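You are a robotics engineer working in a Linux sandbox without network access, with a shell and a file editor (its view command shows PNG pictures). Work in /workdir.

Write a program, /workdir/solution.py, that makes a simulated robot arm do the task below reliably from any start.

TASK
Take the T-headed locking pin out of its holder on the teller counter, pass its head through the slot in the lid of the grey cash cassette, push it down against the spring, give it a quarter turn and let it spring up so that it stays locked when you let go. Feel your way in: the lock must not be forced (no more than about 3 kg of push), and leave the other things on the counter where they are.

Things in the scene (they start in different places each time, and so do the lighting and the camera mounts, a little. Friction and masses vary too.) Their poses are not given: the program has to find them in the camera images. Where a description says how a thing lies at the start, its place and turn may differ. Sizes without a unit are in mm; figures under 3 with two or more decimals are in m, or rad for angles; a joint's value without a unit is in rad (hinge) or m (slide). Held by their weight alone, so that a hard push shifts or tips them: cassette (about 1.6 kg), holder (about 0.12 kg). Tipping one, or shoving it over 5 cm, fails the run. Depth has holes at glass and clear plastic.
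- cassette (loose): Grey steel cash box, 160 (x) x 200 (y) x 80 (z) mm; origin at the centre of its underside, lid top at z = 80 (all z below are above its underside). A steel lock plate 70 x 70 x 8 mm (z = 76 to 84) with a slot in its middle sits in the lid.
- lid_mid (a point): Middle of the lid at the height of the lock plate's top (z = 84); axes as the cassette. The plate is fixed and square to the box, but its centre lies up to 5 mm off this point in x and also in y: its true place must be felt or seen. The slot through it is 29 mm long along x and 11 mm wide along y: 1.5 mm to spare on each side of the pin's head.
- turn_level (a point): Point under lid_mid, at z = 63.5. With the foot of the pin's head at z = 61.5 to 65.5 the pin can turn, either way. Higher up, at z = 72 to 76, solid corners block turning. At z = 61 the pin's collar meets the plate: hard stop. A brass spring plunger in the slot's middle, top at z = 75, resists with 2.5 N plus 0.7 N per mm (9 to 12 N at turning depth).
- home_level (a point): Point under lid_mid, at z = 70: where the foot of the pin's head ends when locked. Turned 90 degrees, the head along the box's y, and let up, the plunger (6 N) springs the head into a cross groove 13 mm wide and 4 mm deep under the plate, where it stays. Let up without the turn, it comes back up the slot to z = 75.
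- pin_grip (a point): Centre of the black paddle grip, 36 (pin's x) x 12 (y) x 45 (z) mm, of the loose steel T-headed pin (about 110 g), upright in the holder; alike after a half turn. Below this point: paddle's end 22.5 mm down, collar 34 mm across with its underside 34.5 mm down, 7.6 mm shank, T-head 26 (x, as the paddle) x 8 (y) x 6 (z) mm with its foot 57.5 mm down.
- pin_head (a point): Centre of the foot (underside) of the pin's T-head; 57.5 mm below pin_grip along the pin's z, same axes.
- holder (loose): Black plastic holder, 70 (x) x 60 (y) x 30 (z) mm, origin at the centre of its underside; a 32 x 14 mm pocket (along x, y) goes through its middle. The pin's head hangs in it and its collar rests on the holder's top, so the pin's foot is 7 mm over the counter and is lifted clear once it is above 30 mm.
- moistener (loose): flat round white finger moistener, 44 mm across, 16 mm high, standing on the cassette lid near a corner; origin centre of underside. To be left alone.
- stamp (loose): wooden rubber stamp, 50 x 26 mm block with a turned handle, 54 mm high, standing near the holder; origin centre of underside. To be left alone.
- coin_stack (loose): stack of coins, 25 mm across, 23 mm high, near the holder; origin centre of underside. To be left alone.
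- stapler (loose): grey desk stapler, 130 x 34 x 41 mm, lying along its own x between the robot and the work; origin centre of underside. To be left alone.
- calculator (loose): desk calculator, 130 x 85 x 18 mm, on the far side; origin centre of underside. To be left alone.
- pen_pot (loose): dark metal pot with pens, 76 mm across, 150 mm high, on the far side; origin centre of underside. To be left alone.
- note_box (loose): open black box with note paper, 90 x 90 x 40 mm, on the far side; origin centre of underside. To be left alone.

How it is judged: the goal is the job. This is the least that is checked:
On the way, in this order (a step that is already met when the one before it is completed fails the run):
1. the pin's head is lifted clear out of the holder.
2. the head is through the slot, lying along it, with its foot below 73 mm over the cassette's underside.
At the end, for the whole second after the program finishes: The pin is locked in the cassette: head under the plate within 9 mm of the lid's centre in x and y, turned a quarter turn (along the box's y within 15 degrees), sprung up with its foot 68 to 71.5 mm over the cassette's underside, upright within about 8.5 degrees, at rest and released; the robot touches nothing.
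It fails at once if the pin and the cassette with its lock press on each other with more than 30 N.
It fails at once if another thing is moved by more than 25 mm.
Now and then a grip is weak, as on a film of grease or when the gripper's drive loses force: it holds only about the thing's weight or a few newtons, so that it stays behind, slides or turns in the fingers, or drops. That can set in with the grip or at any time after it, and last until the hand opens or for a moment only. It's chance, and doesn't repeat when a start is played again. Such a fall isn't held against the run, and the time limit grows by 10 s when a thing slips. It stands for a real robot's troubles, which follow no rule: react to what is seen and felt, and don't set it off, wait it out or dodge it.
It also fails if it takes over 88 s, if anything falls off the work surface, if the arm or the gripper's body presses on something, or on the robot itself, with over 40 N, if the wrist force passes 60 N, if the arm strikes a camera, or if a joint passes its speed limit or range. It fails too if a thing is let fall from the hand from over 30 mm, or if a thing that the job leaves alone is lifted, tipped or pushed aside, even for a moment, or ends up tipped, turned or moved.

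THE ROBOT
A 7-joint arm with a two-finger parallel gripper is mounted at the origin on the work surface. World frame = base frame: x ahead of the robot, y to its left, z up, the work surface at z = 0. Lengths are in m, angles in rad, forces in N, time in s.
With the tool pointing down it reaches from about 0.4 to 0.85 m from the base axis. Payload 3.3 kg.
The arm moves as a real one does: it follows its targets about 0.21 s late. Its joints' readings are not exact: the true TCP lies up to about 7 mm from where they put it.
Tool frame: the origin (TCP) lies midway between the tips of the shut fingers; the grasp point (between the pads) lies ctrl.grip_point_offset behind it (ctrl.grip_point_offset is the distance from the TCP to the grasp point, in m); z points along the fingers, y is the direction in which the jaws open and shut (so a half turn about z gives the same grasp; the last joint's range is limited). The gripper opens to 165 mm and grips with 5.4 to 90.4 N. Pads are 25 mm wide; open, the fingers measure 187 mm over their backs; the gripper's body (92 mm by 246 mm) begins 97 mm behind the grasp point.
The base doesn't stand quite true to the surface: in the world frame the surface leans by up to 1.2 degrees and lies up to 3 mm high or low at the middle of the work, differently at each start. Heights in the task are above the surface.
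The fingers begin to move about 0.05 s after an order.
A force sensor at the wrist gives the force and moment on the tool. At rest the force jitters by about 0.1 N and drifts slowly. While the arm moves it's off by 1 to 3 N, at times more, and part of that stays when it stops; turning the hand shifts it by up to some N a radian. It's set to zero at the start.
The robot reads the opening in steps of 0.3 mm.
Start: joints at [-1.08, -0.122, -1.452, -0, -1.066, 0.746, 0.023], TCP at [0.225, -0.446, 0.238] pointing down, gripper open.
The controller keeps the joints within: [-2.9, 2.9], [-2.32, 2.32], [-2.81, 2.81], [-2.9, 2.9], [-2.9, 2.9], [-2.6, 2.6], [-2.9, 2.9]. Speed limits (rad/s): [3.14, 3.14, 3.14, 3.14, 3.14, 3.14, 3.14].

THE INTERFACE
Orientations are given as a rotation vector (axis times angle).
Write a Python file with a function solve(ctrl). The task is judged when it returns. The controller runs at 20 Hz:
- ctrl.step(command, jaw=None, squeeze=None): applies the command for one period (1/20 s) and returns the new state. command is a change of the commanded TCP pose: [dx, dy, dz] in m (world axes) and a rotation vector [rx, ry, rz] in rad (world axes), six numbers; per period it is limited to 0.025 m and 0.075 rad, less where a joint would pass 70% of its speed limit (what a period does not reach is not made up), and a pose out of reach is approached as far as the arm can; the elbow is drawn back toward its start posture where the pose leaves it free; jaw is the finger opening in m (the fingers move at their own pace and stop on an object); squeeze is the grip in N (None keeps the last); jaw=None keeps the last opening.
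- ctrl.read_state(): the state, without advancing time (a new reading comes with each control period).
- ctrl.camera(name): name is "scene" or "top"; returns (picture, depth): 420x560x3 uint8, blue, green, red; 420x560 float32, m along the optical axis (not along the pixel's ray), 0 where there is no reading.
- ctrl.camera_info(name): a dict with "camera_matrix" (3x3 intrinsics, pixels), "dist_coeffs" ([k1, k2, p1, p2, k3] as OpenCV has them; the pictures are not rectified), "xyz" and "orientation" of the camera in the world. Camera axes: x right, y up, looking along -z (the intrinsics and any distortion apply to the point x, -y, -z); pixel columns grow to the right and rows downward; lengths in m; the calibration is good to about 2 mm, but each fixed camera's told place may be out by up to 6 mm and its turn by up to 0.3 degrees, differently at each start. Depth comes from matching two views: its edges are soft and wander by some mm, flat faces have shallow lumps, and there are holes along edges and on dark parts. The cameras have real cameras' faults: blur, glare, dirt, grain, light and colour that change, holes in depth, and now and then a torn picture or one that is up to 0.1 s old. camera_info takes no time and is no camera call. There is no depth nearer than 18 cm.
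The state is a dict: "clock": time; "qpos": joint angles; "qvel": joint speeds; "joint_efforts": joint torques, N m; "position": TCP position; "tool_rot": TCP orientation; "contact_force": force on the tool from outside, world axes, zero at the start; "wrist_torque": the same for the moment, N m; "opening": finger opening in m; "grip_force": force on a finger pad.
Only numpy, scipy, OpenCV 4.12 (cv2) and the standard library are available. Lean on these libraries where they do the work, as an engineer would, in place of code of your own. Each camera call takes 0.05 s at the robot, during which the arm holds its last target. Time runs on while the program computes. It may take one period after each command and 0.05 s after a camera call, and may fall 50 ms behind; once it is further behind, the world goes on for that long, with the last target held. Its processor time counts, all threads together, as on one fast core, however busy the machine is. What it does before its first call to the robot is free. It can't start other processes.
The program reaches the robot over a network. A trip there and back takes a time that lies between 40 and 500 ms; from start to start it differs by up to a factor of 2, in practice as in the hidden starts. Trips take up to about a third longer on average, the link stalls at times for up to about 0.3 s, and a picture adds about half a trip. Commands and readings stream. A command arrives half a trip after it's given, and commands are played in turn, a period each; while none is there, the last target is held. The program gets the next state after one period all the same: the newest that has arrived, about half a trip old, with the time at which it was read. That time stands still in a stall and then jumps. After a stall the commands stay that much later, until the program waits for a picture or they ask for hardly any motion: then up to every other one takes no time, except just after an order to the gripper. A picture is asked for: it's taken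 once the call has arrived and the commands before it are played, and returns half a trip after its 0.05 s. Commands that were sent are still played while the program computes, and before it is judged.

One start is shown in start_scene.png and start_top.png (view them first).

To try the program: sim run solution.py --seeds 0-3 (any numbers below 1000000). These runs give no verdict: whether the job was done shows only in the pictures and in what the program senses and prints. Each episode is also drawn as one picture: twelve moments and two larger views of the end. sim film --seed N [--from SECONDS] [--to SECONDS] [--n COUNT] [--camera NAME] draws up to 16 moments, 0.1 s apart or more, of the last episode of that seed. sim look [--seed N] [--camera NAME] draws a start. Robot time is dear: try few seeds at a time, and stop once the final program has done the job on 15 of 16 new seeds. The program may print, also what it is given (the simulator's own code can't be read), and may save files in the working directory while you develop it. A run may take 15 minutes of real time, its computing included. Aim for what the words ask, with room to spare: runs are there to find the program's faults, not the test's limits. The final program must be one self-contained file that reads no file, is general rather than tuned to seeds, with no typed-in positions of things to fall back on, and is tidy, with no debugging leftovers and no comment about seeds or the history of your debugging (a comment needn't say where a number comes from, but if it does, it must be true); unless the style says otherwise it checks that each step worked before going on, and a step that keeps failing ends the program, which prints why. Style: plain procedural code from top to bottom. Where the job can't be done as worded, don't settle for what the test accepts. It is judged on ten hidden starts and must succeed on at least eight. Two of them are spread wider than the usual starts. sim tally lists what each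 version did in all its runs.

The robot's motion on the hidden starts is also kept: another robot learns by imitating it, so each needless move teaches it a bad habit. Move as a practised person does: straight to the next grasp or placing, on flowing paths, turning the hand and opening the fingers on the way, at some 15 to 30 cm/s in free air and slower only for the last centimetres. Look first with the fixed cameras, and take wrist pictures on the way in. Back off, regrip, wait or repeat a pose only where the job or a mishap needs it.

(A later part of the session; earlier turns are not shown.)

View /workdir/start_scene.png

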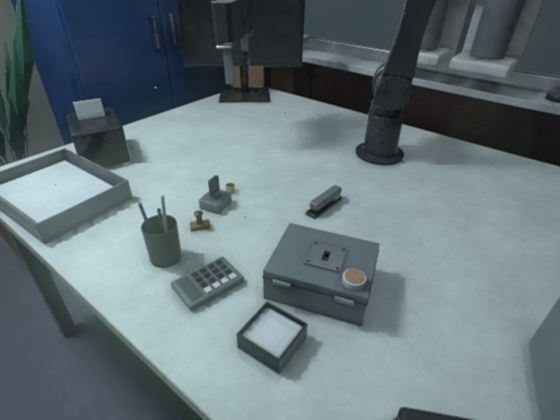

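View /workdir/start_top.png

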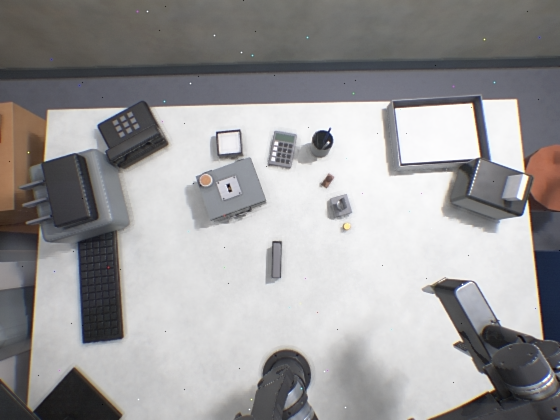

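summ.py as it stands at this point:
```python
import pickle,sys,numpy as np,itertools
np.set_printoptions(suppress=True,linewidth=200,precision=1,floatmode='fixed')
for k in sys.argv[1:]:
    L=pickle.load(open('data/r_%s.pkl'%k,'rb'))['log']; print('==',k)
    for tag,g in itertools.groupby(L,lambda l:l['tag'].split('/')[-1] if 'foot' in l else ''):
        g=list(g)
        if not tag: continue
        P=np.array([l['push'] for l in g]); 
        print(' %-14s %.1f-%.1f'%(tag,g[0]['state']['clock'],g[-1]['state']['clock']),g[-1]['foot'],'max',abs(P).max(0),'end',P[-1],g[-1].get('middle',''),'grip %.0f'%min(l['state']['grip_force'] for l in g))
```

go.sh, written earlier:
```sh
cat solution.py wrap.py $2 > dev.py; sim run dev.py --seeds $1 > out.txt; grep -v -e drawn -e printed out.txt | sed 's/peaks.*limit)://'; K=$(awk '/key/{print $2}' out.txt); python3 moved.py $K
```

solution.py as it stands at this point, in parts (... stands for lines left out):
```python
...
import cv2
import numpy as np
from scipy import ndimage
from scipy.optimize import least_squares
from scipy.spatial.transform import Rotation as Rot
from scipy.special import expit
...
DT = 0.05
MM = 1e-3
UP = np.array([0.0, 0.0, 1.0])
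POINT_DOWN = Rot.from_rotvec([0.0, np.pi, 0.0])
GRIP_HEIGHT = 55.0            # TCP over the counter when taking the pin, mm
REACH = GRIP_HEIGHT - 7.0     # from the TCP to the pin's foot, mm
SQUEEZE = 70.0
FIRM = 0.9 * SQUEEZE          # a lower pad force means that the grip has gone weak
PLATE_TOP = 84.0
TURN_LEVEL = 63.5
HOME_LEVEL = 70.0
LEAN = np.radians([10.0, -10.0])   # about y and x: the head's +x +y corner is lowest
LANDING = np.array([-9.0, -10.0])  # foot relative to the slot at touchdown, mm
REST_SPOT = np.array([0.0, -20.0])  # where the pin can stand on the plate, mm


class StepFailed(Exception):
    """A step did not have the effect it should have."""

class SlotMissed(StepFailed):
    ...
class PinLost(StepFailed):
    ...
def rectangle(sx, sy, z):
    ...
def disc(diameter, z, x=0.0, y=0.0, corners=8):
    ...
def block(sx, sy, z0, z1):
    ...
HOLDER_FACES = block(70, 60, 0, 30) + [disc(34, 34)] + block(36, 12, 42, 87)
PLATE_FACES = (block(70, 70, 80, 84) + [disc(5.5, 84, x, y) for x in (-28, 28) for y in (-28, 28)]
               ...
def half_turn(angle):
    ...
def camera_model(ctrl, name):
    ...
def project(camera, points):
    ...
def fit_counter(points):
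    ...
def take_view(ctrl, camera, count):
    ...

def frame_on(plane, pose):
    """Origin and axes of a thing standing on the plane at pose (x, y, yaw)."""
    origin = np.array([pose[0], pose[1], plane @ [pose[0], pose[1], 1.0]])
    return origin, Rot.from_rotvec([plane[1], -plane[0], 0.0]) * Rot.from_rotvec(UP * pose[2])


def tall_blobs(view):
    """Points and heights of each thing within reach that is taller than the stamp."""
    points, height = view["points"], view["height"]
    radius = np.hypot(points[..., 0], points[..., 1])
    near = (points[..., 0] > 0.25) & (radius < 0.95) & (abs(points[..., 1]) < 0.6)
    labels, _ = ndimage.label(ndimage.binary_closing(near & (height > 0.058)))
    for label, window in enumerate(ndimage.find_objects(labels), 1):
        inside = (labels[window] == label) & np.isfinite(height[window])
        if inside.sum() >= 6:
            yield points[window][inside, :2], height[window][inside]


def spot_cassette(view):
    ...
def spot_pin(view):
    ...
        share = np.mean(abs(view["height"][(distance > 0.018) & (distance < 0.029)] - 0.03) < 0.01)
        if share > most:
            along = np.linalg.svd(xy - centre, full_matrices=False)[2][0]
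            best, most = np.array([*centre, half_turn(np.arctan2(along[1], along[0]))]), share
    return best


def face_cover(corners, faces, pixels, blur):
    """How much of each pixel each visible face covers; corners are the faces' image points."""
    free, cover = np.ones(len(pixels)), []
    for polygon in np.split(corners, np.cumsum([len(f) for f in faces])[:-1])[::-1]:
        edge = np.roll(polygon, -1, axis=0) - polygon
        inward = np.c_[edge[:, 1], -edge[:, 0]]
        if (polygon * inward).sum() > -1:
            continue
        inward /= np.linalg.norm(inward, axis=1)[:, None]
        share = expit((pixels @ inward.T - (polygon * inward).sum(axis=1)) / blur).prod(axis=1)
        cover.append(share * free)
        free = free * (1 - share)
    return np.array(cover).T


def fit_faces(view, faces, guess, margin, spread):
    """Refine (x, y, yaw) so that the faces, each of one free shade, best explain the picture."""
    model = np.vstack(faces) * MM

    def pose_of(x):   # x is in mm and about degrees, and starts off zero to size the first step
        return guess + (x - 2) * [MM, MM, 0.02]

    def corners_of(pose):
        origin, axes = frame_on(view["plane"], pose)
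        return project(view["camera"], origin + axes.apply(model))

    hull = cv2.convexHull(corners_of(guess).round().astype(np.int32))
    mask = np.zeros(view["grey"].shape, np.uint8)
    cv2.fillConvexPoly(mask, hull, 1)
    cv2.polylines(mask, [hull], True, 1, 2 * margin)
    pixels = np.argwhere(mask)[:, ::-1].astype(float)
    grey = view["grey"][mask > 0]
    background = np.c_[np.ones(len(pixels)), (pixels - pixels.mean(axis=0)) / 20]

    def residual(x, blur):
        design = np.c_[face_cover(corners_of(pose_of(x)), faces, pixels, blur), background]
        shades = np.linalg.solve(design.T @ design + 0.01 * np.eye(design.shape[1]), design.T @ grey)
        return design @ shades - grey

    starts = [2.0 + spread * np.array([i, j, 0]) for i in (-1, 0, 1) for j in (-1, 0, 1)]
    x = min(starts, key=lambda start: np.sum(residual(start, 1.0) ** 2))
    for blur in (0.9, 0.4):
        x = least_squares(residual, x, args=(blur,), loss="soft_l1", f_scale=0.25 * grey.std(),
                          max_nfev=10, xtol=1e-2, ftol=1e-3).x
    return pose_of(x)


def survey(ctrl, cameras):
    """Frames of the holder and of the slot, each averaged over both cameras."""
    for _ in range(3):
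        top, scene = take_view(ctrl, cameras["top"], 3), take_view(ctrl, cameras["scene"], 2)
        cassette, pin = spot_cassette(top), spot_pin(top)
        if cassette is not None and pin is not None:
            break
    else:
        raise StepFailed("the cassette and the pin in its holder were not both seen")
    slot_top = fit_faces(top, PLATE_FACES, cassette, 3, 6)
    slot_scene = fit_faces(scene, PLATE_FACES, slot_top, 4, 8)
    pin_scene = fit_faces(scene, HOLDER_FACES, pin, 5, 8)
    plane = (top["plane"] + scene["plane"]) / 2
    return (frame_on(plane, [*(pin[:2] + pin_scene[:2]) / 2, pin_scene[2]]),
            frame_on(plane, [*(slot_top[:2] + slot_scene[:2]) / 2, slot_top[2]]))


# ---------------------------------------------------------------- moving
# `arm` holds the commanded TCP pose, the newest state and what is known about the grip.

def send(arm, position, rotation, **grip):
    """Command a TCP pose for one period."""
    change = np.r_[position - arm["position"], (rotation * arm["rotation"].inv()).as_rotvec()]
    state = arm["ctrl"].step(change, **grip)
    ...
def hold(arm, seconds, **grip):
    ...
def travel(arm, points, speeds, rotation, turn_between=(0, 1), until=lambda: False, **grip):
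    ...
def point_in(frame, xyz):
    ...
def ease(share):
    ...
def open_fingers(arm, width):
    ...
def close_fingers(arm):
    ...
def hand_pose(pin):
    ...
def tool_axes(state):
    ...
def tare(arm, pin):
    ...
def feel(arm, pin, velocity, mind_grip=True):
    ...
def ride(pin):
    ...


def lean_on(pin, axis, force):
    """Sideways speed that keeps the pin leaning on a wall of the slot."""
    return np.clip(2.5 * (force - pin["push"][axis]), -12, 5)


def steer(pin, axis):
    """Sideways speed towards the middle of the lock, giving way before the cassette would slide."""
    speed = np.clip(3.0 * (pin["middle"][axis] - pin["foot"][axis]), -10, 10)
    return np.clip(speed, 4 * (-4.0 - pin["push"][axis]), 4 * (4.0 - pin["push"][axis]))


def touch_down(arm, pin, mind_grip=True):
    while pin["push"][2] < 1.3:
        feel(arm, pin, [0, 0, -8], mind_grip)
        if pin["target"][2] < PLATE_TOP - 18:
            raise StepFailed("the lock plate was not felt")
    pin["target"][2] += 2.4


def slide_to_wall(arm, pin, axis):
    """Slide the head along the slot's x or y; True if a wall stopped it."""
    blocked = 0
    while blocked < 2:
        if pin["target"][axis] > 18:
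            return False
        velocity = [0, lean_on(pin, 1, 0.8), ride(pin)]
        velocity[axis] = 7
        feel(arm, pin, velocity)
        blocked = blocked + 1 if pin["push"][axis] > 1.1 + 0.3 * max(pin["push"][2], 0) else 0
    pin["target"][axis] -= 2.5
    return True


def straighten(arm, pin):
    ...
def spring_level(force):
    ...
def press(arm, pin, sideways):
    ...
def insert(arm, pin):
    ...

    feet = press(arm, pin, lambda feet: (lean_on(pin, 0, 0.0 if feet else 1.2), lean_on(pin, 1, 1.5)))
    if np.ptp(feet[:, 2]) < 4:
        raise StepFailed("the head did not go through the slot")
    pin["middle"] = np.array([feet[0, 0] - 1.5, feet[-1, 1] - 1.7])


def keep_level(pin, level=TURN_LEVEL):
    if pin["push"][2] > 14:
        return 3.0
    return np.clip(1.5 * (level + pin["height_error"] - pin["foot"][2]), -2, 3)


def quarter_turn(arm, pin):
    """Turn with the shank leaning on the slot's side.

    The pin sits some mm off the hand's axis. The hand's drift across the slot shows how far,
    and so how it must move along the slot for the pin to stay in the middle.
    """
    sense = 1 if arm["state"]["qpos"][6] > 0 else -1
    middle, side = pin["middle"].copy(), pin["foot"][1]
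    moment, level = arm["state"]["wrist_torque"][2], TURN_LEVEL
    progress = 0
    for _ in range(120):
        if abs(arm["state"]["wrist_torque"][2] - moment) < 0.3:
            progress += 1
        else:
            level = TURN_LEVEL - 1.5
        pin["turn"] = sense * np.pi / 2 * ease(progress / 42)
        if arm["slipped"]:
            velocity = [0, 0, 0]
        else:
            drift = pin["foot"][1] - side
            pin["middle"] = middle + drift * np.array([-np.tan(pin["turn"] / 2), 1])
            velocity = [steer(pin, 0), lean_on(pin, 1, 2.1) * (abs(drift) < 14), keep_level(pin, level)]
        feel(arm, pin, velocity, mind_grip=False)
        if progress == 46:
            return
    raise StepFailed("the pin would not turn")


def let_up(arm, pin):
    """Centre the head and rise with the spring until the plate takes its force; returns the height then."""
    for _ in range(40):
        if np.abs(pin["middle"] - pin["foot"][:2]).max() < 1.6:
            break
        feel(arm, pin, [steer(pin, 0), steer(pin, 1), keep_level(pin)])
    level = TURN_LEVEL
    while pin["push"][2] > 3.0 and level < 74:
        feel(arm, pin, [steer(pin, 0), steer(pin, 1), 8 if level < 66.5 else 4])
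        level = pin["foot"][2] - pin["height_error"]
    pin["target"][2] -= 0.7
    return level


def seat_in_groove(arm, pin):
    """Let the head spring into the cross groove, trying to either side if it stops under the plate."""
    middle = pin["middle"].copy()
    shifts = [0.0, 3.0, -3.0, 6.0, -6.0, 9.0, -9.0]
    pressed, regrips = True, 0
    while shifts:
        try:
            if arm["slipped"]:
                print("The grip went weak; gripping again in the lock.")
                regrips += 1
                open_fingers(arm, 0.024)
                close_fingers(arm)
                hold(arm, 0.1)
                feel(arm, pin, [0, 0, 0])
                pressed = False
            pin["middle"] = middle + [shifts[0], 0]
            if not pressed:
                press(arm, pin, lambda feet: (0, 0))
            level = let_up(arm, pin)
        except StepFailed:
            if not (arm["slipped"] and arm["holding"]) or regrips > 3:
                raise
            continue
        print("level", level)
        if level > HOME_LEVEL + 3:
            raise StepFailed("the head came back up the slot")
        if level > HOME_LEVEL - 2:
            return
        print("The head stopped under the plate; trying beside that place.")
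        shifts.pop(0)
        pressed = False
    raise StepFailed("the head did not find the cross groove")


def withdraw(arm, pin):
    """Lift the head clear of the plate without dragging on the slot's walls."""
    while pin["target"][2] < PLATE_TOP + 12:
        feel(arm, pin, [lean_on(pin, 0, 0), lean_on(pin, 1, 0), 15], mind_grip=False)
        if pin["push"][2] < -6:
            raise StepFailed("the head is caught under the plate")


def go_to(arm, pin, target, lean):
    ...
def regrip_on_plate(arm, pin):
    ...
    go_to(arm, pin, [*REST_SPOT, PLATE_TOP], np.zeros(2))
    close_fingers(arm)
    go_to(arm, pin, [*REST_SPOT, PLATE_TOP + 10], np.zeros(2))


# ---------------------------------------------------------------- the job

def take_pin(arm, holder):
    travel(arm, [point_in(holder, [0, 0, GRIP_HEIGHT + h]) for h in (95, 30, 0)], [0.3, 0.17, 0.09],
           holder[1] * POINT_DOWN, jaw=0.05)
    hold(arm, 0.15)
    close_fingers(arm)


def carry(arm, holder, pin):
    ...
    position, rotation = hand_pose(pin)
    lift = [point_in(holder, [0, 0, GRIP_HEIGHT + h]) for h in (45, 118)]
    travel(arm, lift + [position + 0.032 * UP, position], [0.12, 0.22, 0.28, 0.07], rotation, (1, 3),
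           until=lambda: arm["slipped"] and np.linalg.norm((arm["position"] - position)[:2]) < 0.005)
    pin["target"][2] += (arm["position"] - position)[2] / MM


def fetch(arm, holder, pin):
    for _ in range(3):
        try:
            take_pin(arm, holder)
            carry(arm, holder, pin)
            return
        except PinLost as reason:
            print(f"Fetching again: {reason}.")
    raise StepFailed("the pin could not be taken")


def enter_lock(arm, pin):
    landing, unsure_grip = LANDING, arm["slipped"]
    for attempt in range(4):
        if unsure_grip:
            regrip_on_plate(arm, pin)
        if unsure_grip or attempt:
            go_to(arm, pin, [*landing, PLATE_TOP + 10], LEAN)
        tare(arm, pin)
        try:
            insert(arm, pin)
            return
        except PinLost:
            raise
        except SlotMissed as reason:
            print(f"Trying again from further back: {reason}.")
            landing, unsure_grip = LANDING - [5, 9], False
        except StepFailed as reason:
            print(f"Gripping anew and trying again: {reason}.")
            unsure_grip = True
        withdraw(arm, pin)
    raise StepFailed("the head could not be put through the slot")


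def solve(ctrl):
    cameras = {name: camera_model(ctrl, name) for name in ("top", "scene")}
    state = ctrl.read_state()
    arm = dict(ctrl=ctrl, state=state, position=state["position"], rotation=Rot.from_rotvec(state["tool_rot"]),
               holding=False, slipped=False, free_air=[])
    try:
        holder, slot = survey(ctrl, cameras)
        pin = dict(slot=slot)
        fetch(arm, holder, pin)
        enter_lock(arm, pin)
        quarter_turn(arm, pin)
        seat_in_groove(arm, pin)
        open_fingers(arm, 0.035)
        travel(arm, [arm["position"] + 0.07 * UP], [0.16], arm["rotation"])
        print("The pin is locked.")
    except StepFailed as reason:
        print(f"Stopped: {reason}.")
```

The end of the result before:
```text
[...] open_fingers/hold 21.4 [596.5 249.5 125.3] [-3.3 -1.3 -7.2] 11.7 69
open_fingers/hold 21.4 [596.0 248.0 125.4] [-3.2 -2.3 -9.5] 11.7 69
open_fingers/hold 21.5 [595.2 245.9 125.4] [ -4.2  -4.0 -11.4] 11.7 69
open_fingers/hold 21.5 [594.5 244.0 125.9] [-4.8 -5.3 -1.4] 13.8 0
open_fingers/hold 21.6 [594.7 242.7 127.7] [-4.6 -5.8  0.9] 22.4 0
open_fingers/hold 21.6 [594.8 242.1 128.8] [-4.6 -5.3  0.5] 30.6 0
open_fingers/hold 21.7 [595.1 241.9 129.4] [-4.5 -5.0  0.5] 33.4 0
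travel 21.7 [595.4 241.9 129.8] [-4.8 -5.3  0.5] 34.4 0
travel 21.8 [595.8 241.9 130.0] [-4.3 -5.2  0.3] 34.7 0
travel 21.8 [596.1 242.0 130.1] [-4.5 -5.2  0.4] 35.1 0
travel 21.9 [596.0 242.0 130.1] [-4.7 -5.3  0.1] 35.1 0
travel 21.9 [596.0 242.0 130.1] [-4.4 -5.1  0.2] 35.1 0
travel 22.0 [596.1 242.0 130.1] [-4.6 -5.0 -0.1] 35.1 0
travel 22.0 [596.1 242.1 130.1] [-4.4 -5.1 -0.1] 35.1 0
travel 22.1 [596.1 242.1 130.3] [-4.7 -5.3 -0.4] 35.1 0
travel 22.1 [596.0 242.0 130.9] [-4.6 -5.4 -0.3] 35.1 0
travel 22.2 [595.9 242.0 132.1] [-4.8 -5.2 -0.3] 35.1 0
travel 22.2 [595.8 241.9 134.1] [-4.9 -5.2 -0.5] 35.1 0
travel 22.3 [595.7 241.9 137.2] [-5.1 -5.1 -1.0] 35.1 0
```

```bash
cd /workdir; python3 - <<'E'
s=open('solution.py').read()
def rep(a,b):
    global s
    assert s.count(a)==1,a
    s=s.replace(a,b)
def between(a,b,new):
    global s
    i=s.index(a); j=s.index(b,i); s=s[:i]+new+s[j:]
rep('[-9.0, -10.0])  #','[-7.0, -10.0])  #')
between('def tall_blobs','def face_cover','''def blobs(view, mask):
    """Places and heights of the points in each connected part of the mask that is within reach."""
    points, height = view["points"], view["height"]
    beyond = (points[..., 0] < 0.2) | (np.hypot(points[..., 0], points[..., 1]) > 0.98)
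    labels, _ = ndimage.label(mask & ~beyond)
    for label, window in enumerate(ndimage.find_objects(labels), 1):
        inside = (labels[window] == label) & np.isfinite(height[window])
        if inside.sum() >= 6:
            yield points[window][inside, :2], height[window][inside]


def spot_cassette(view):
    """Rough (x, y, yaw) of the raised flat patch that is most like the lid, or None."""
    level = ndimage.binary_closing(abs(view["height"] - 0.086) < 0.018)
    best, least = None, 0.06
    for xy, _ in blobs(view, ndimage.binary_opening(level, iterations=4)):
        centre, (a, b), angle = cv2.minAreaRect(xy.astype(np.float32))
        misfit = abs(min(a, b) - 0.16) + abs(max(a, b) - 0.2)
        if misfit < least:
            best, least = np.array([*centre, half_turn(np.radians(angle + 90 * (a > b)))]), misfit
    return best


def spot_pin(view):
    """Rough (x, y, yaw) of the small thing taller than the stamp with the holder's top around it, or None."""
    best, most = None, 0.45
    for xy, height in blobs(view, ndimage.binary_closing(view["height"] > 0.058)):
        if xy.std(axis=0).max() > 0.02 or not 0.068 < height.max() < 0.11:
            continue
        centre = xy.mean(axis=0)
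        distance = np.linalg.norm(view["points"][..., :2] - centre, axis=2)
        ring = view["height"][(distance > 0.018) & (distance < 0.029)]
        share = np.sum(abs(ring - 0.03) < 0.01) / max(len(ring), 20)
        if share > most:
            along = np.linalg.svd(xy - centre, full_matrices=False)[2][0]
            best, most = np.array([*centre, half_turn(np.arctan2(along[1], along[0]))]), share
    return best


def paddle_seen(view, holder):
    """Whether something stands where the paddle of a pin in the holder would."""
    distance = np.linalg.norm(view["points"][..., :2] - holder[0][:2], axis=2)
    return np.sum((distance < 0.03) & (abs(view["height"] - 0.072) < 0.015)) >= 10


''')
between('def survey','# ---------------------------------------------------------------- moving','''def agreed(from_top, from_scene):
    """The mean of two cameras' poses; the scene camera's is left out if far off, as its view may be blocked."""
    gap = from_scene - from_top
    if np.hypot(gap[0], gap[1]) > 0.022 or abs(gap[2]) > 0.4:
        return from_top
    return from_top + gap / 2


def survey(ctrl, cameras):
    """Frames of the holder and of the slot."""
    for _ in range(3):
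        top, scene = take_view(ctrl, cameras["top"], 3), take_view(ctrl, cameras["scene"], 2)
        cassette, pin = spot_cassette(top), spot_pin(top)
        if pin is None:
            pin = spot_pin(scene)
        if cassette is not None and pin is not None:
            break
    else:
        raise StepFailed("the cassette and the pin in its holder were not both seen")
    slot_top = fit_faces(top, PLATE_FACES, cassette, 3, 6)
    slot = agreed(slot_top, fit_faces(scene, PLATE_FACES, slot_top, 4, 8))
    holder = agreed(fit_faces(top, HOLDER_FACES, pin, 2, 0), fit_faces(scene, HOLDER_FACES, pin, 5, 8))
    plane = (top["plane"] + scene["plane"]) / 2
    return frame_on(plane, holder), frame_on(plane, [*slot[:2], slot_top[2]])


''')
between('def steer','def touch_down','''def steer(pin, axis):
    """Sideways speed towards the middle of the lock, never straining enough to shift the cassette."""
    middle, target = pin["middle"][axis], pin["target"][axis]
    speed = np.clip(3.0 * (middle - pin["foot"][axis]), 5 * (middle - 4.5 - target), 5 * (middle + 4.5 - target))
    speed = np.clip(speed, 4 * (-4.0 - pin["push"][axis]), 4 * (4.0 - pin["push"][axis]))
    return np.clip(speed, -10, 10)


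''')
rep('''    blocked = 0
    while blocked < 2:
        if pin["target"][axis] > 18:
            return False''','''    blocked, floor = 0, pin["foot"][2] - 8.5
    while blocked < 2:
        if pin["target"][axis] > 22 or pin["foot"][2] < floor:
            return False''')
between('def press','def keep_level','''def press(arm, pin, along_walls=False):
    """Push down to the turning level with the plunger as depth gauge; returns the feet measured on it.

    A weak grip does not stop this: the fingertips then slide down to the collar and push on that.
    """
    feet, errors = [], []
    while spring_level(pin["push"][2]) > TURN_LEVEL + 0.3 or not feet:
        velocity = [0, 0, -np.clip(1.7 * (spring_level(pin["push"][2]) - TURN_LEVEL), 2.5, 9)]
        if along_walls and not arm["slipped"]:
            velocity[:2] = lean_on(pin, 0, 0.0 if feet else 1.2), lean_on(pin, 1, 1.3)
        feel(arm, pin, velocity, mind_grip=False)
        if pin["push"][2] > 4.0:
            feet.append(pin["foot"])
            errors.append(pin["foot"][2] - spring_level(pin["push"][2]))
        if pin["target"][2] < 28:
            raise StepFailed("the plunger was not felt")
    pin["height_error"] = np.median(errors[-6:])
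    return np.array(feet)


def insert(arm, pin):
    """Drop a corner of the head into the slot, follow the walls in, and push down to the turning level."""
    touch_down(arm, pin)
    if not slide_to_wall(arm, pin, 1):
        raise SlotMissed("the slot's side was not felt")
    if not slide_to_wall(arm, pin, 0):
        raise StepFailed("the slot's end was not felt")
    straighten(arm, pin)
    feet = press(arm, pin, along_walls=True)
    if np.ptp(feet[:, 2]) < 4:
        raise StepFailed("the head did not go through the slot")
    pin["middle"] = np.array([feet[0, 0] - 1.5, feet[-1, 1] - 1.7])


''')
between('def let_up','def withdraw','''def let_up(arm, pin):
    """Centre the head and rise with the spring; True if the head goes up into the groove."""
    for _ in range(30):
        if abs(pin["middle"][0] - pin["foot"][0]) < 1.5 or arm["slipped"]:
            break
        feel(arm, pin, [steer(pin, 0), steer(pin, 1), keep_level(pin)], mind_grip=False)
    level = TURN_LEVEL
    while level < HOME_LEVEL - 1.7:
        if level < 66.5:
            velocity = [steer(pin, 0), steer(pin, 1), 6]
        else:
            velocity = [lean_on(pin, 0, 0), lean_on(pin, 1, 0), 4]
        feel(arm, pin, velocity, mind_grip=False)
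        level = pin["foot"][2] - pin["height_error"]
        if arm["slipped"]:
            return False
        if spring_level(pin["push"][2]) > level + 4:   # the plate has taken over the spring's force
            pin["target"][2] -= 2.5
            return False
    pin["target"][2] -= 0.8
    return True


def seat_in_groove(arm, pin):
    """Let the head spring into the cross groove, trying to either side if it stops under the plate."""
    middle = pin["middle"][0]
    shifts = [0.0, 3.5, -3.5, 7.0, -7.0, 10.0, -10.0]
    for attempt in range(10):
        regrip = arm["slipped"]
        if regrip:
            print("The grip went weak; gripping again in the lock.")
            open_fingers(arm, 0.024)
            close_fingers(arm)
            feel(arm, pin, [0, 0, 0], mind_grip=False)
            pin["middle"][1] = pin["foot"][1]
        if regrip or attempt:
            press(arm, pin)
        pin["middle"][0] = middle + shifts[0]
        if let_up(arm, pin):
            return
        if not arm["slipped"]:
            print("The head stopped under the plate; trying beside that place.")
            shifts.pop(0)
        if not shifts:
            break
    raise StepFailed("the head did not find the cross groove")


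''')
between('def take_pin','def enter_lock','''def over_holder(holder, *heights):
    return [point_in(holder, [0, 0, GRIP_HEIGHT + height]) for height in heights]


def carry(arm, holder, pin):
    """Lift the pin and bring it over the slot; False if the grip went weak with the head still in the pocket.

    After a later slip the pin may hang lower, so the hand then stays high.
    """
    pin.update(target=np.r_[LANDING, PLATE_TOP + 10], lean=LEAN, turn=0.0)
    start, (position, rotation) = arm["position"], hand_pose(pin)

    def in_pocket():
        return np.linalg.norm(arm["position"] - start) < 0.02

    def over_slot():
        return np.linalg.norm((arm["position"] - position)[:2]) < 0.005

    travel(arm, over_holder(holder, 45, 118) + [position + 0.032 * UP, position], [0.12, 0.22, 0.28, 0.07],
           rotation, (1, 3), until=lambda: arm["slipped"] and (in_pocket() or over_slot()))
    pin["target"][2] += (arm["position"] - position)[2] / MM
    return not in_pocket()


def fetch(arm, camera, holder, pin):
    """Take the pin from the holder and carry it to the lock, going back for it if it stays behind."""
    rotation = holder[1] * POINT_DOWN
    travel(arm, over_holder(holder, 95, 30, 0), [0.3, 0.17, 0.09], rotation, jaw=0.05)
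    for _ in range(4):
        hold(arm, 0.15)
        try:
            close_fingers(arm)
            if carry(arm, holder, pin):
                return
            print("The grip went weak in the holder; gripping again.")
            open_fingers(arm, 0.03)
            travel(arm, over_holder(holder, 0), [0.08], rotation)
        except PinLost as reason:
            print(f"Looking for the pin: {reason}.")
            travel(arm, over_holder(holder, 95), [0.25], rotation, jaw=0.05)
            hold(arm, 0.2)
            if not paddle_seen(take_view(arm["ctrl"], camera, 2), holder):
                raise StepFailed("the pin has dropped and is not standing in its holder") from None
            travel(arm, over_holder(holder, 30, 0), [0.17, 0.09], rotation)
    raise StepFailed("the pin could not be taken")


''')
rep('fetch(arm, holder, pin)\n        enter','fetch(arm, cameras["scene"], holder, pin)\n        enter')
rep('''        if unsure_grip:
            regrip_on''','''        if unsure_grip:
            print("Standing the pin on the plate to grip it anew.")
            regrip_on''')
rep('Gripping anew and trying again:','Trying again:')
rep('''    starts = [2.0 + spread * np.array([i, j, 0]) for i in (-1, 0, 1) for j in (-1, 0, 1)]''','''    steps = sorted({-spread, 0, spread})
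    starts = [2.0 + np.array([i, j, 0]) for i in steps for j in steps]''')
open('solution.py','w').write(s)
E
cat > off.py <<'E'
import pickle,glob,numpy as np,solution as S
np.set_printoptions(suppress=True,linewidth=200,precision=1,floatmode='fixed')
class C:
    def __init__(s,f):
        r=pickle.load(open(f,'rb'))
        if 'shots' in r: s.i=r['info']; s.q={n:[x[1] for x in r['shots'] if x[0]==n] for n in('top','scene')}
        else: s.i={n:r[n+'_info'] for n in('top','scene')}; s.q={n:r[n] for n in('top','scene')}
    def camera_info(s,n): return s.i[n]
    def camera(s,n): return s.q[n].pop(0)
import sys
for f in sorted(glob.glob(sys.argv[1])):
    c=C(f); cam={n:S.camera_model(c,n) for n in('top','scene')}; t=S.take_view(c,cam['top'],3); sc=S.take_view(c,cam['scene'],2)
    b,p,p2=S.spot_cassette(t),S.spot_pin(t),S.spot_pin(sc); k=[1000,1000,57.3]
    st=S.fit_faces(t,S.PLATE_FACES,b,3,6); ss=S.fit_faces(sc,S.PLATE_FACES,st,4,8); ht=S.fit_faces(t,S.HOLDER_FACES,p,2,0); hs=S.fit_faces(sc,S.HOLDER_FACES,p,5,8)
    d=np.linalg.norm(sc['points'][...,:2]-((ht+hs)/2)[:2],axis=2)
    print(f[-8:-4],(st-b)*k,(ss-st)*k,'|',(ht-p)*k,(hs-ht)*k,None if p2 is None else (p2-hs)*k,np.sum((d<.03)&(abs(sc['height']-.072)<.015)))
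E
python3 off.py 'data/g_*'
```

```text
7045 [3.5 5.7 0.1] [-3.7 -1.6  0.5] | [ 2.0 -0.6 -2.6] [-5.7  4.4  1.7] [-0.1 -0.5 17.9] 125
5961 [ 1.9  6.5 -0.8] [-4.6  5.9 -0.2] | [-0.6 -4.7  7.7] [ 1.4 12.7 -0.4] [-4.7 -2.0 71.4] 93
6492 [-2.2  5.1  0.8] [-10.7  -1.6  -0.5] | [ 0.2 -0.0 -7.5] [-13.8  -0.4   1.8] [ 3.1 -1.0 11.6] 75
0744 [-1.1  5.9 -0.1] [ 9.7 -7.9 -2.2] | [ 0.6 -1.0 -6.9] [ 8.9 -9.0  2.2] [-0.3  0.0  7.1] 162
1061 [ 0.5  3.9 -1.2] [7.3 1.6 0.3] | [ 0.2 -1.5  5.4] [ 8.6  3.3 -2.0] [-1.8 -2.8 41.1] 138
3783 [0.8 1.4 0.3] [-3.2 -3.5  0.1] | [-1.6  0.5 -8.9] [-0.9 -3.8  0.4] [-0.5 -0.3 36.2] 150
2115 [1.2 5.8 1.4] [ 4.9 -4.6 -1.2] | [-1.8  0.7  1.6] [ 4.1 -2.2  4.8] [-2.7  0.3 15.9] 180
3449 [ 4.1  4.8 -0.4] [-5.9  7.9 -1.2] | [-0.2  0.9 -2.1] [-4.2  5.9 -0.1] [ 3.8  0.3 -6.4] 114
2103 [-0.7  4.9  2.3] [ 1.1  1.4 -0.1] | [-1.6  3.4  2.3] [ 5.1  0.3 -1.4] [-3.3 -1.1 43.6] 94
7251 [ 0.9  2.5 -1.0] [ 4.4  5.6 -1.4] | [1.6 0.3 3.0] [1.6 9.6 1.3] [-0.4 -3.6 11.7] 76
7183 [-2.9  3.9 -0.3] [ 6.1 -2.8  0.8] | [ 1.4 -0.7  6.8] [10.0 -0.3 -4.8] [-6.2 -3.9 67.7] 87
9144 [-1.5  4.4 -0.0] [-11.6  -0.9   0.0] | [-0.9 -1.1  0.5] [-13.6  -0.2  -3.4] [-1.2  1.4  2.8] 80
8661 [-3.0  2.2 -0.5] [-0.6 -1.0  0.9] | [1.2 1.0 1.8] [ 4.2 -1.6  2.0] [-0.8  0.1 15.0] 180
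3709 [-5.3  0.3  0.2] [ 1.2 -2.0 -4.6] | [-2.4 -1.1 -7.0] [ 0.9 -2.9  4.1] [-1.5 -0.4  4.3] 78
9961 [ 1.9  4.1 -1.8] [ 0.7 -2.5  0.4] | [-0.0 -0.4  2.7] [-2.0  0.5  1.0] [-3.2 -4.9 41.1] 110
8631 [-0.4  6.1  0.4] [-13.0  -3.9   0.5] | [-1.6  3.8 -8.6] [-11.0  -4.3   1.5] [0.5 0.1 7.5] 205
```

```bash
cd /workdir; python3 - <<'E'
s=open('solution.py').read()
a='''        if pin is None:
            pin = spot_pin(scene)
'''
assert a in s; open('solution.py','w').write(s.replace(a,''))
E
cat > inj.py <<'E'

_MODES={'2037':('weak','slide_to_wall',75),'3613':('weak','press',15),'0144':('weak','quarter_turn',20),'4113':('behind','carry',0),
        '0266':('offcentre','',0),'5444':('miss','',0),'9310':('none','',0),'0963':('weak','carry',4)}
_I=dict(n=0,on=False,done=False); _solve2=solve; _qt=quarter_turn; _sv=survey
def quarter_turn(arm,pin):
    _qt(arm,pin)
    if _I['m'][0]=='offcentre': pin['middle'][0]+=5
def survey(*a):
    h,s=_sv(*a)
    return h,((point_in(s,[0,17,0]),s[1]) if _I['m'][0]=='miss' else s)
class _Inj:
    def __init__(s,c): s.c=c
    def __getattr__(s,n): return getattr(s.c,n)
    def step(s,cmd,jaw=None,squeeze=None):
        kind,tag,n=_I['m']; f=_sys._getframe(); names=[]
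        while f: names.append(f.f_code.co_name); f=f.f_back
        if tag in names and not _I['done']:
            _I['n']+=1
            if _I['n']>n: _I['on']=_I['done']=True; _I['k']=0; print('INJECT',kind,tag)
        if _I['on'] and jaw: _I['on']=False
        if _I['on'] and kind=='weak': squeeze=5.4
        if _I['on'] and kind=='behind':
            _I['k']+=1; st=dict(s.c.step(cmd,jaw=.02 if _I['k']<17 else 0.))
            if _I['k']<19: st.update(opening=.0117,grip_force=70.)
            return st
        return s.c.step(cmd,jaw=jaw,squeeze=squeeze)
def solve(ctrl):
    _I['m']=_MODES['%04d'%(ctrl.camera_info('top')['xyz'][0]*1e6%10000)]; print(_I['m']); _solve2(_Inj(ctrl))
E
sh go.sh 0-7 inj.py;  python3 summ.py $(awk '/key/{print $2}' out.txt)
```

View /workdir/pics/ends.png

```text
seed 0: ran (36.52 s, 0.31 s of it while the program computed)
   {'wrist_N': 11.01, 'joint_speed': 0.36}
    ('weak', 'slide_to_wall', 75)
    key 2037
    INJECT weak slide_to_wall
    Trying again: the grip went weak.
    Standing the pin on the plate to grip it anew.
    The pin is locked.
seed 1: ran (30.87 s, 0.28 s of it while the program computed)
   {'wrist_N': 13.32, 'joint_speed': 0.35}
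    ('weak', 'press', 15)
    key 3613
    INJECT weak press
    The grip went weak; gripping again in the lock.
    The head stopped under the plate; trying beside that place.
    The pin is locked.
seed 2: ran (38.98 s, 0.33 s of it while the program computed)
   {'wrist_N': 20.0, 'joint_speed': 0.35}
    ('weak', 'quarter_turn', 20)
    key 0144
    INJECT weak quarter_turn
    The grip went weak; gripping again in the lock.
    The head stopped under the plate; trying beside that place.
    The head stopped under the plate; trying beside that place.
    The head stopped under the plate; trying beside that place.
    The head stopped under the plate; trying beside that place.
    The pin is locked.
seed 3: ran (29.37 s, 0.28 s of it while the program computed)
   {'wrist_N': 9.51, 'joint_speed': 0.35}
    ('behind', 'carry', 0)
    key 4113
    INJECT behind carry
    Looking for the pin: the pin has left the fingers.
    The pin is locked.
seed 4: ran (30.47 s, 0.26 s of it while the program computed)
   {'wrist_N': 18.92, 'joint_speed': 0.36}
    ('offcentre', '', 0)
    key 0266
    The head stopped under the plate; trying beside that place.
    The head stopped under the plate; trying beside that place.
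    The head stopped under the plate; trying beside that place.
    The pin is locked.
seed 5: ran (32.52 s, 0.21 s of it while the program computed)
   {'wrist_N': 9.92, 'joint_speed': 0.35}
    ('miss', '', 0)
    key 5444
    Trying again from further back: the slot's side was not felt.
    The pin is locked.
seed 6: ran (23.87 s, 0.28 s of it while the program computed)
   {'wrist_N': 9.51, 'joint_speed': 0.35}
    ('none', '', 0)
    key 9310
    The pin is locked.
seed 7: ran (25.88 s, 0.2 s of it while the program computed)
   {'wrist_N': 9.81, 'joint_speed': 0.35}
    ('weak', 'carry', 4)
    key 0963
    INJECT weak carry
    The grip went weak in the holder; gripping again.
    The pin is locked.
8 run
2037 cassette moved ~1.1 mm, 0.0 deg
3613 cassette moved ~3.1 mm, -0.0 deg
0144 cassette moved ~3.9 mm, -0.2 deg
4113 cassette moved ~2.8 mm, 0.2 deg
0266 cassette moved ~1.5 mm, 0.0 deg
5444 cassette moved ~1.8 mm, 0.5 deg
9310 cassette moved ~0.3 mm, -0.0 deg
0963 cassette moved ~1.7 mm, 0.0 deg
== 2037
 touch_down     7.5-8.8 [ -7.3 -10.8  86.8] max [0.2 0.4 2.7] end [ 0.2 -0.0  2.7]  grip 70
 slide_to_wall  8.9-12.7 [-1.7  4.7 82.3] max [0.9 3.0 9.6] end [0.1 1.5 2.0]  grip 5
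 withdraw       12.8-13.7 [ 0.1  1.2 92.4] max [1.6 1.4 1.3] end [ 0.2 -0.1  0.1]  grip 5
 touch_down     14.9-16.8 [ -0.3 -20.8  84.6] max [0.7 0.9 2.4] end [ 0.1 -0.9  2.4]  grip 5
 touch_down     20.0-21.4 [ -7.2 -10.8  85.7] max [0.4 0.4 2.4] end [0.3 0.0 2.4]  grip 70
 slide_to_wall  21.5-25.7 [ 1.6  0.9 80.2] max [2.6 3.2 9.2] end [ 2.6 -0.0  1.4]  grip 70
 straighten     25.8-26.7 [ 2.3  3.9 78.6] max [4.2 1.1 1.9] end [0.2 1.1 0.4]  grip 70
 press          26.8-28.9 [ 3.0  4.5 63.6] max [ 3.0  3.9 10.4] end [-0.4  1.8 10.4]  grip 70
 quarter_turn   28.9-31.2 [ 4.4 -2.0 63.3] max [ 1.9  5.4 11.2] end [ 0.1  1.8 10.3] [ 7.3 -3.7] grip 70
 let_up         31.2-33.4 [ 9.3 -3.6 68.4] max [ 2.3  1.2 10.7] end [-1.1 -0.1  6.7] [ 7.3 -3.7] grip 70
== 3613
 touch_down     8.4-10.0 [ -6.1 -10.2  85.0] max [0.4 0.3 2.6] end [-0.1 -0.3  2.6]  grip 70
 slide_to_wall  10.0-12.3 [-1.8 -9.4 83.3] max [2.5 5.6 7.7] end [ 2.5 -1.7  1.5]  grip 70
 straighten     12.4-13.3 [ 1.6 -9.5 81.6] max [4.2 1.9 2.3] end [0.1 0.6 0.1]  grip 70
 press          13.4-15.9 [ 1.3 -7.8 65.1] max [ 1.6  3.0 10.3] end [ 1.6  1.8 10.3]  grip 5
 quarter_turn   15.9-18.2 [ 3.9 -7.2 64.2] max [ 1.9  1.7 11.4] end [ 0.2  0.2 11.1] [-0.3 -9.5] grip 5
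 seat_in_groove 18.9-18.9 [ 1.7 -8.1 61.6] max [0.6 0.7 0.9] end [-0.6  0.7  0.9] [-0.3 -9.5] grip 70
 press          19.0-20.8 [ 1.7 -8.1 55.0] max [ 1.4  1.2 10.4] end [ 0.2  0.2 10.4] [-0.3 -8.1] grip 70
 let_up         20.8-23.1 [-1.4 -7.4 57.6] max [ 2.5  1.6 11.7] end [-2.0  1.4  3.7] [-0.3 -8.1] grip 70
 press          23.1-24.7 [-2.9 -7.5 54.6] max [ 3.5  2.2 10.3] end [-1.2 -1.5 10.3] [-0.3 -8.1] grip 70
 let_up         24.8-27.8 [ 2.7 -7.9 59.3] max [ 3.2  2.6 14.6] end [ 1.0 -1.0  7.2] [ 3.2 -8.1] grip 70
== 0144
 touch_down     7.8-9.2 [ -6.5 -11.3  86.9] max [0.3 0.3 2.5] end [ 0.0 -0.2  2.5]  grip 70
 slide_to_wall  9.3-13.1 [ 2.4 -2.0 80.8] max [2.3 3.0 9.3] end [ 2.3 -0.6  0.9]  grip 70
 straighten     13.2-14.1 [ 2.7  0.2 78.8] max [4.2 1.5 1.4] end [-0.3 -0.2  0.5]  grip 70
 press          14.2-16.2 [ 3.0  0.6 65.7] max [ 2.1  4.1 10.4] end [-0.4  1.7 10.4]  grip 70
 quarter_turn   16.2-18.5 [ 2.3 -0.0 65.2] max [ 2.1  3.9 10.6] end [-1.4  1.4  9.0] [ 2.3 -2.7] grip 5
 seat_in_groove 19.0-19.0 [-0.1 -1.3 64.3] max [1.8 1.1 4.7] end [-1.8  1.1  4.7] [ 2.3 -2.7] grip 70
 press          19.2-20.7 [-3.7 -1.8 58.0] max [ 4.4  4.0 10.4] end [-1.5 -2.7 10.4] [ 2.3 -1.3] grip 70
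 let_up         20.8-23.3 [-1.4 -1.9 60.3] max [ 3.3  3.1 14.4] end [ 1.8 -1.4  5.3] [ 2.3 -1.3] grip 70
 press          23.4-24.8 [ 4.5  0.3 57.9] max [ 3.0  0.8 10.4] end [ 1.8  0.6 10.4] [ 2.3 -1.3] grip 70
 let_up         24.9-26.3 [ 7.1 -0.9 60.5] max [ 2.1  1.8 10.7] end [ 1.3 -1.3  4.5] [ 5.8 -1.3] grip 70
 press          26.3-27.5 [ 6.6 -2.0 57.6] max [ 1.5  3.8 10.5] end [ 0.7 -1.8 10.5] [ 5.8 -1.3] grip 70
 let_up         27.6-30.5 [-1.7 -1.5 60.5] max [ 2.7  2.0 11.2] end [-2.1 -0.3  5.2] [-1.2 -1.3] grip 70
 press          30.5-31.5 [-6.6  1.6 55.4] max [ 3.2  3.1 11.6] end [ 2.3  3.1 11.6] [-1.2 -1.3] grip 70
 let_up         31.5-33.7 [-6.1 -1.2 55.4] max [ 4.9  4.5 20.6] end [ 2.9 -2.1  6.8] [ 9.3 -1.3] grip 70
 press          33.8-34.3 [-2.0 -5.1 55.4] max [ 4.7  4.0 10.6] end [ 4.7 -4.0 10.6] [ 9.3 -1.3] grip 70
 let_up         34.4-35.9 [-2.3 -4.9 55.5] max [ 5.2  4.2 15.3] end [-0.4  2.2 15.0] [-4.7 -1.3] grip 70
== 4113
 touch_down     13.7-14.8 [ -7.4 -11.1  89.0] max [0.5 0.3 1.4] end [0.5 0.1 1.4]  grip 70
 slide_to_wall  14.9-18.6 [ 0.5 -1.0 82.9] max [2.0 3.2 7.5] end [ 2.0 -0.2  0.8]  grip 70
 straighten     18.6-19.6 [ 3.7 -1.2 80.6] max [4.1 1.8 1.0] end [0.1 0.3 0.8]  grip 70
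 press          19.6-21.7 [ 3.9  0.0 65.4] max [ 1.2  2.8 10.6] end [-0.0  0.7 10.6]  grip 70
 quarter_turn   21.8-24.0 [ 3.9  4.8 65.1] max [ 1.5  1.9 11.6] end [ 0.7  1.6 10.5] [6.5 3.1] grip 70
 let_up         24.1-26.3 [ 7.8  3.0 70.2] max [ 2.4  1.6 10.8] end [-0.6 -0.9  6.8] [6.5 3.1] grip 70
== 0266
 touch_down     7.5-8.6 [ -6.9 -11.2  89.6] max [0.5 0.4 2.1] end [0.1 0.0 2.1]  grip 70
 slide_to_wall  8.7-12.8 [ 2.8 -0.5 82.9] max [1.7 3.9 8.2] end [1.5 0.4 0.3]  grip 70
 straighten     12.8-13.8 [ 3.2  1.2 80.6] max [3.4 0.7 1.3] end [ 1.0  0.7 -0.3]  grip 70
 press          13.8-15.5 [ 2.6  2.4 66.7] max [ 0.7  4.9 10.4] end [ 0.1  1.9 10.4]  grip 70
 quarter_turn   15.5-17.8 [ 5.6 -5.6 66.0] max [ 2.5  6.3 11.0] end [ 0.1  2.7 10.5] [ 9.1 -7.3] grip 70
 let_up         17.8-19.7 [14.7 -5.9 68.6] max [ 2.1  2.7 10.6] end [1.1 0.5 5.3] [14.1 -7.3] grip 70
 press          19.8-20.9 [ 19.7 -12.4  63.8] max [ 2.1  3.3 11.0] end [ 1.1 -2.2 11.0] [14.1 -7.3] grip 70
 let_up         21.0-22.8 [ 19.2 -11.3  63.8] max [ 2.2  2.9 17.7] end [-2.2  2.2  7.7] [17.6 -7.3] grip 70
 press          22.9-23.3 [17.4 -7.7 63.7] max [ 4.5  3.6 10.6] end [-4.2  3.6 10.6] [17.6 -7.3] grip 70
 let_up         23.4-25.6 [17.4 -7.6 63.8] max [ 5.2  5.2 19.6] end [-4.9  2.5  6.1] [10.6 -7.3] grip 70
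 press          25.6-25.9 [15.8 -6.9 63.7] max [ 4.8  3.3 11.0] end [-3.2  3.3 11.0] [10.6 -7.3] grip 70
 let_up         25.9-27.4 [18.2 -7.1 63.8] max [ 3.5  3.5 18.3] end [ 2.6  2.2 13.3] [21.1 -7.3] grip 70
== 5444
 touch_down     9.4-10.7 [ -7.2 -12.5  87.5] max [0.2 0.5 1.3] end [ 0.2 -0.1  1.3]  grip 70
 slide_to_wall  10.7-15.2 [-7.7 18.6 87.3] max [0.7 2.3 8.7] end [0.7 0.5 0.1]  grip 70
 withdraw       15.3-15.9 [-7.4 20.0 93.6] max [0.4 0.6 0.6] end [ 0.4  0.5 -0.3]  grip 70
 touch_down     17.2-18.8 [-12.2 -21.5  85.3] max [0.4 0.5 2.0] end [ 0.1 -0.3  2.0]  grip 70
 slide_to_wall  18.8-22.4 [  2.7 -18.0  81.2] max [2.4 4.7 6.1] end [1.9 0.7 1.0]  grip 70
 straighten     22.4-23.4 [  3.3 -17.4  78.4] max [2.9 2.7 1.3] end [0.4 0.8 0.4]  grip 70
 press          23.4-25.2 [  2.7 -17.3  64.2] max [ 1.7  1.4 10.4] end [ 0.3  1.4 10.4]  grip 70
 quarter_turn   25.2-27.5 [  2.6 -14.5  63.8] max [ 1.1  2.4 11.4] end [-0.2  1.6 10.7] [  4.0 -16.2] grip 70
 let_up         27.6-29.5 [  4.1 -14.6  68.8] max [ 1.8  1.9 10.9] end [-0.4 -0.3  6.9] [  4.0 -16.2] grip 70
== 9310
 touch_down     8.0-9.2 [ -6.3 -10.8  88.5] max [0.2 0.2 2.3] end [0.1 0.2 2.3]  grip 69
 slide_to_wall  9.3-13.9 [ 7.1  0.6 83.1] max [1.9 2.2 8.1] end [1.9 0.3 0.8]  grip 69
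 straighten     13.9-14.9 [ 7.3  1.6 80.8] max [3.4 1.6 1.3] end [0.9 0.8 0.3]  grip 69
 press          14.9-16.5 [ 7.4  1.9 67.5] max [ 0.9  3.9 10.5] end [ 0.1  2.4 10.5]  grip 69
 quarter_turn   16.6-18.8 [ 4.9  1.2 67.0] max [ 1.7  3.5 10.6] end [1.0 2.0 9.7] [ 6.5 -0.5] grip 69
 let_up         18.9-20.8 [ 6.7  0.8 72.3] max [ 2.2  2.8 10.3] end [ 0.2 -0.9  6.3] [ 6.5 -0.5] grip 69
== 0963
 touch_down     10.5-11.7 [ -7.3 -12.3  89.8] max [0.4 0.3 1.5] end [-0.2  0.2  1.5]  grip 70
 slide_to_wall  11.8-15.4 [ 2.1 -7.0 84.8] max [2.2 4.5 5.4] end [ 2.2 -1.0  1.1]  grip 70
 straighten     15.5-16.4 [ 4.0 -4.7 82.9] max [4.1 1.7 1.5] end [-0.1  0.8  0.1]  grip 70
 press          16.5-18.4 [ 4.5 -4.1 66.9] max [ 1.3  4.3 10.4] end [ 0.4  0.6 10.4]  grip 70
 quarter_turn   18.5-20.7 [ 5.7  2.4 66.0] max [ 1.7  1.6 11.7] end [ 0.1  1.1 10.3] [8.1 0.7] grip 70
 let_up         20.8-22.8 [10.3  0.3 71.6] max [ 2.4  1.8 11.1] end [-0.4 -1.5  6.8] [8.1 0.7] grip 70
```

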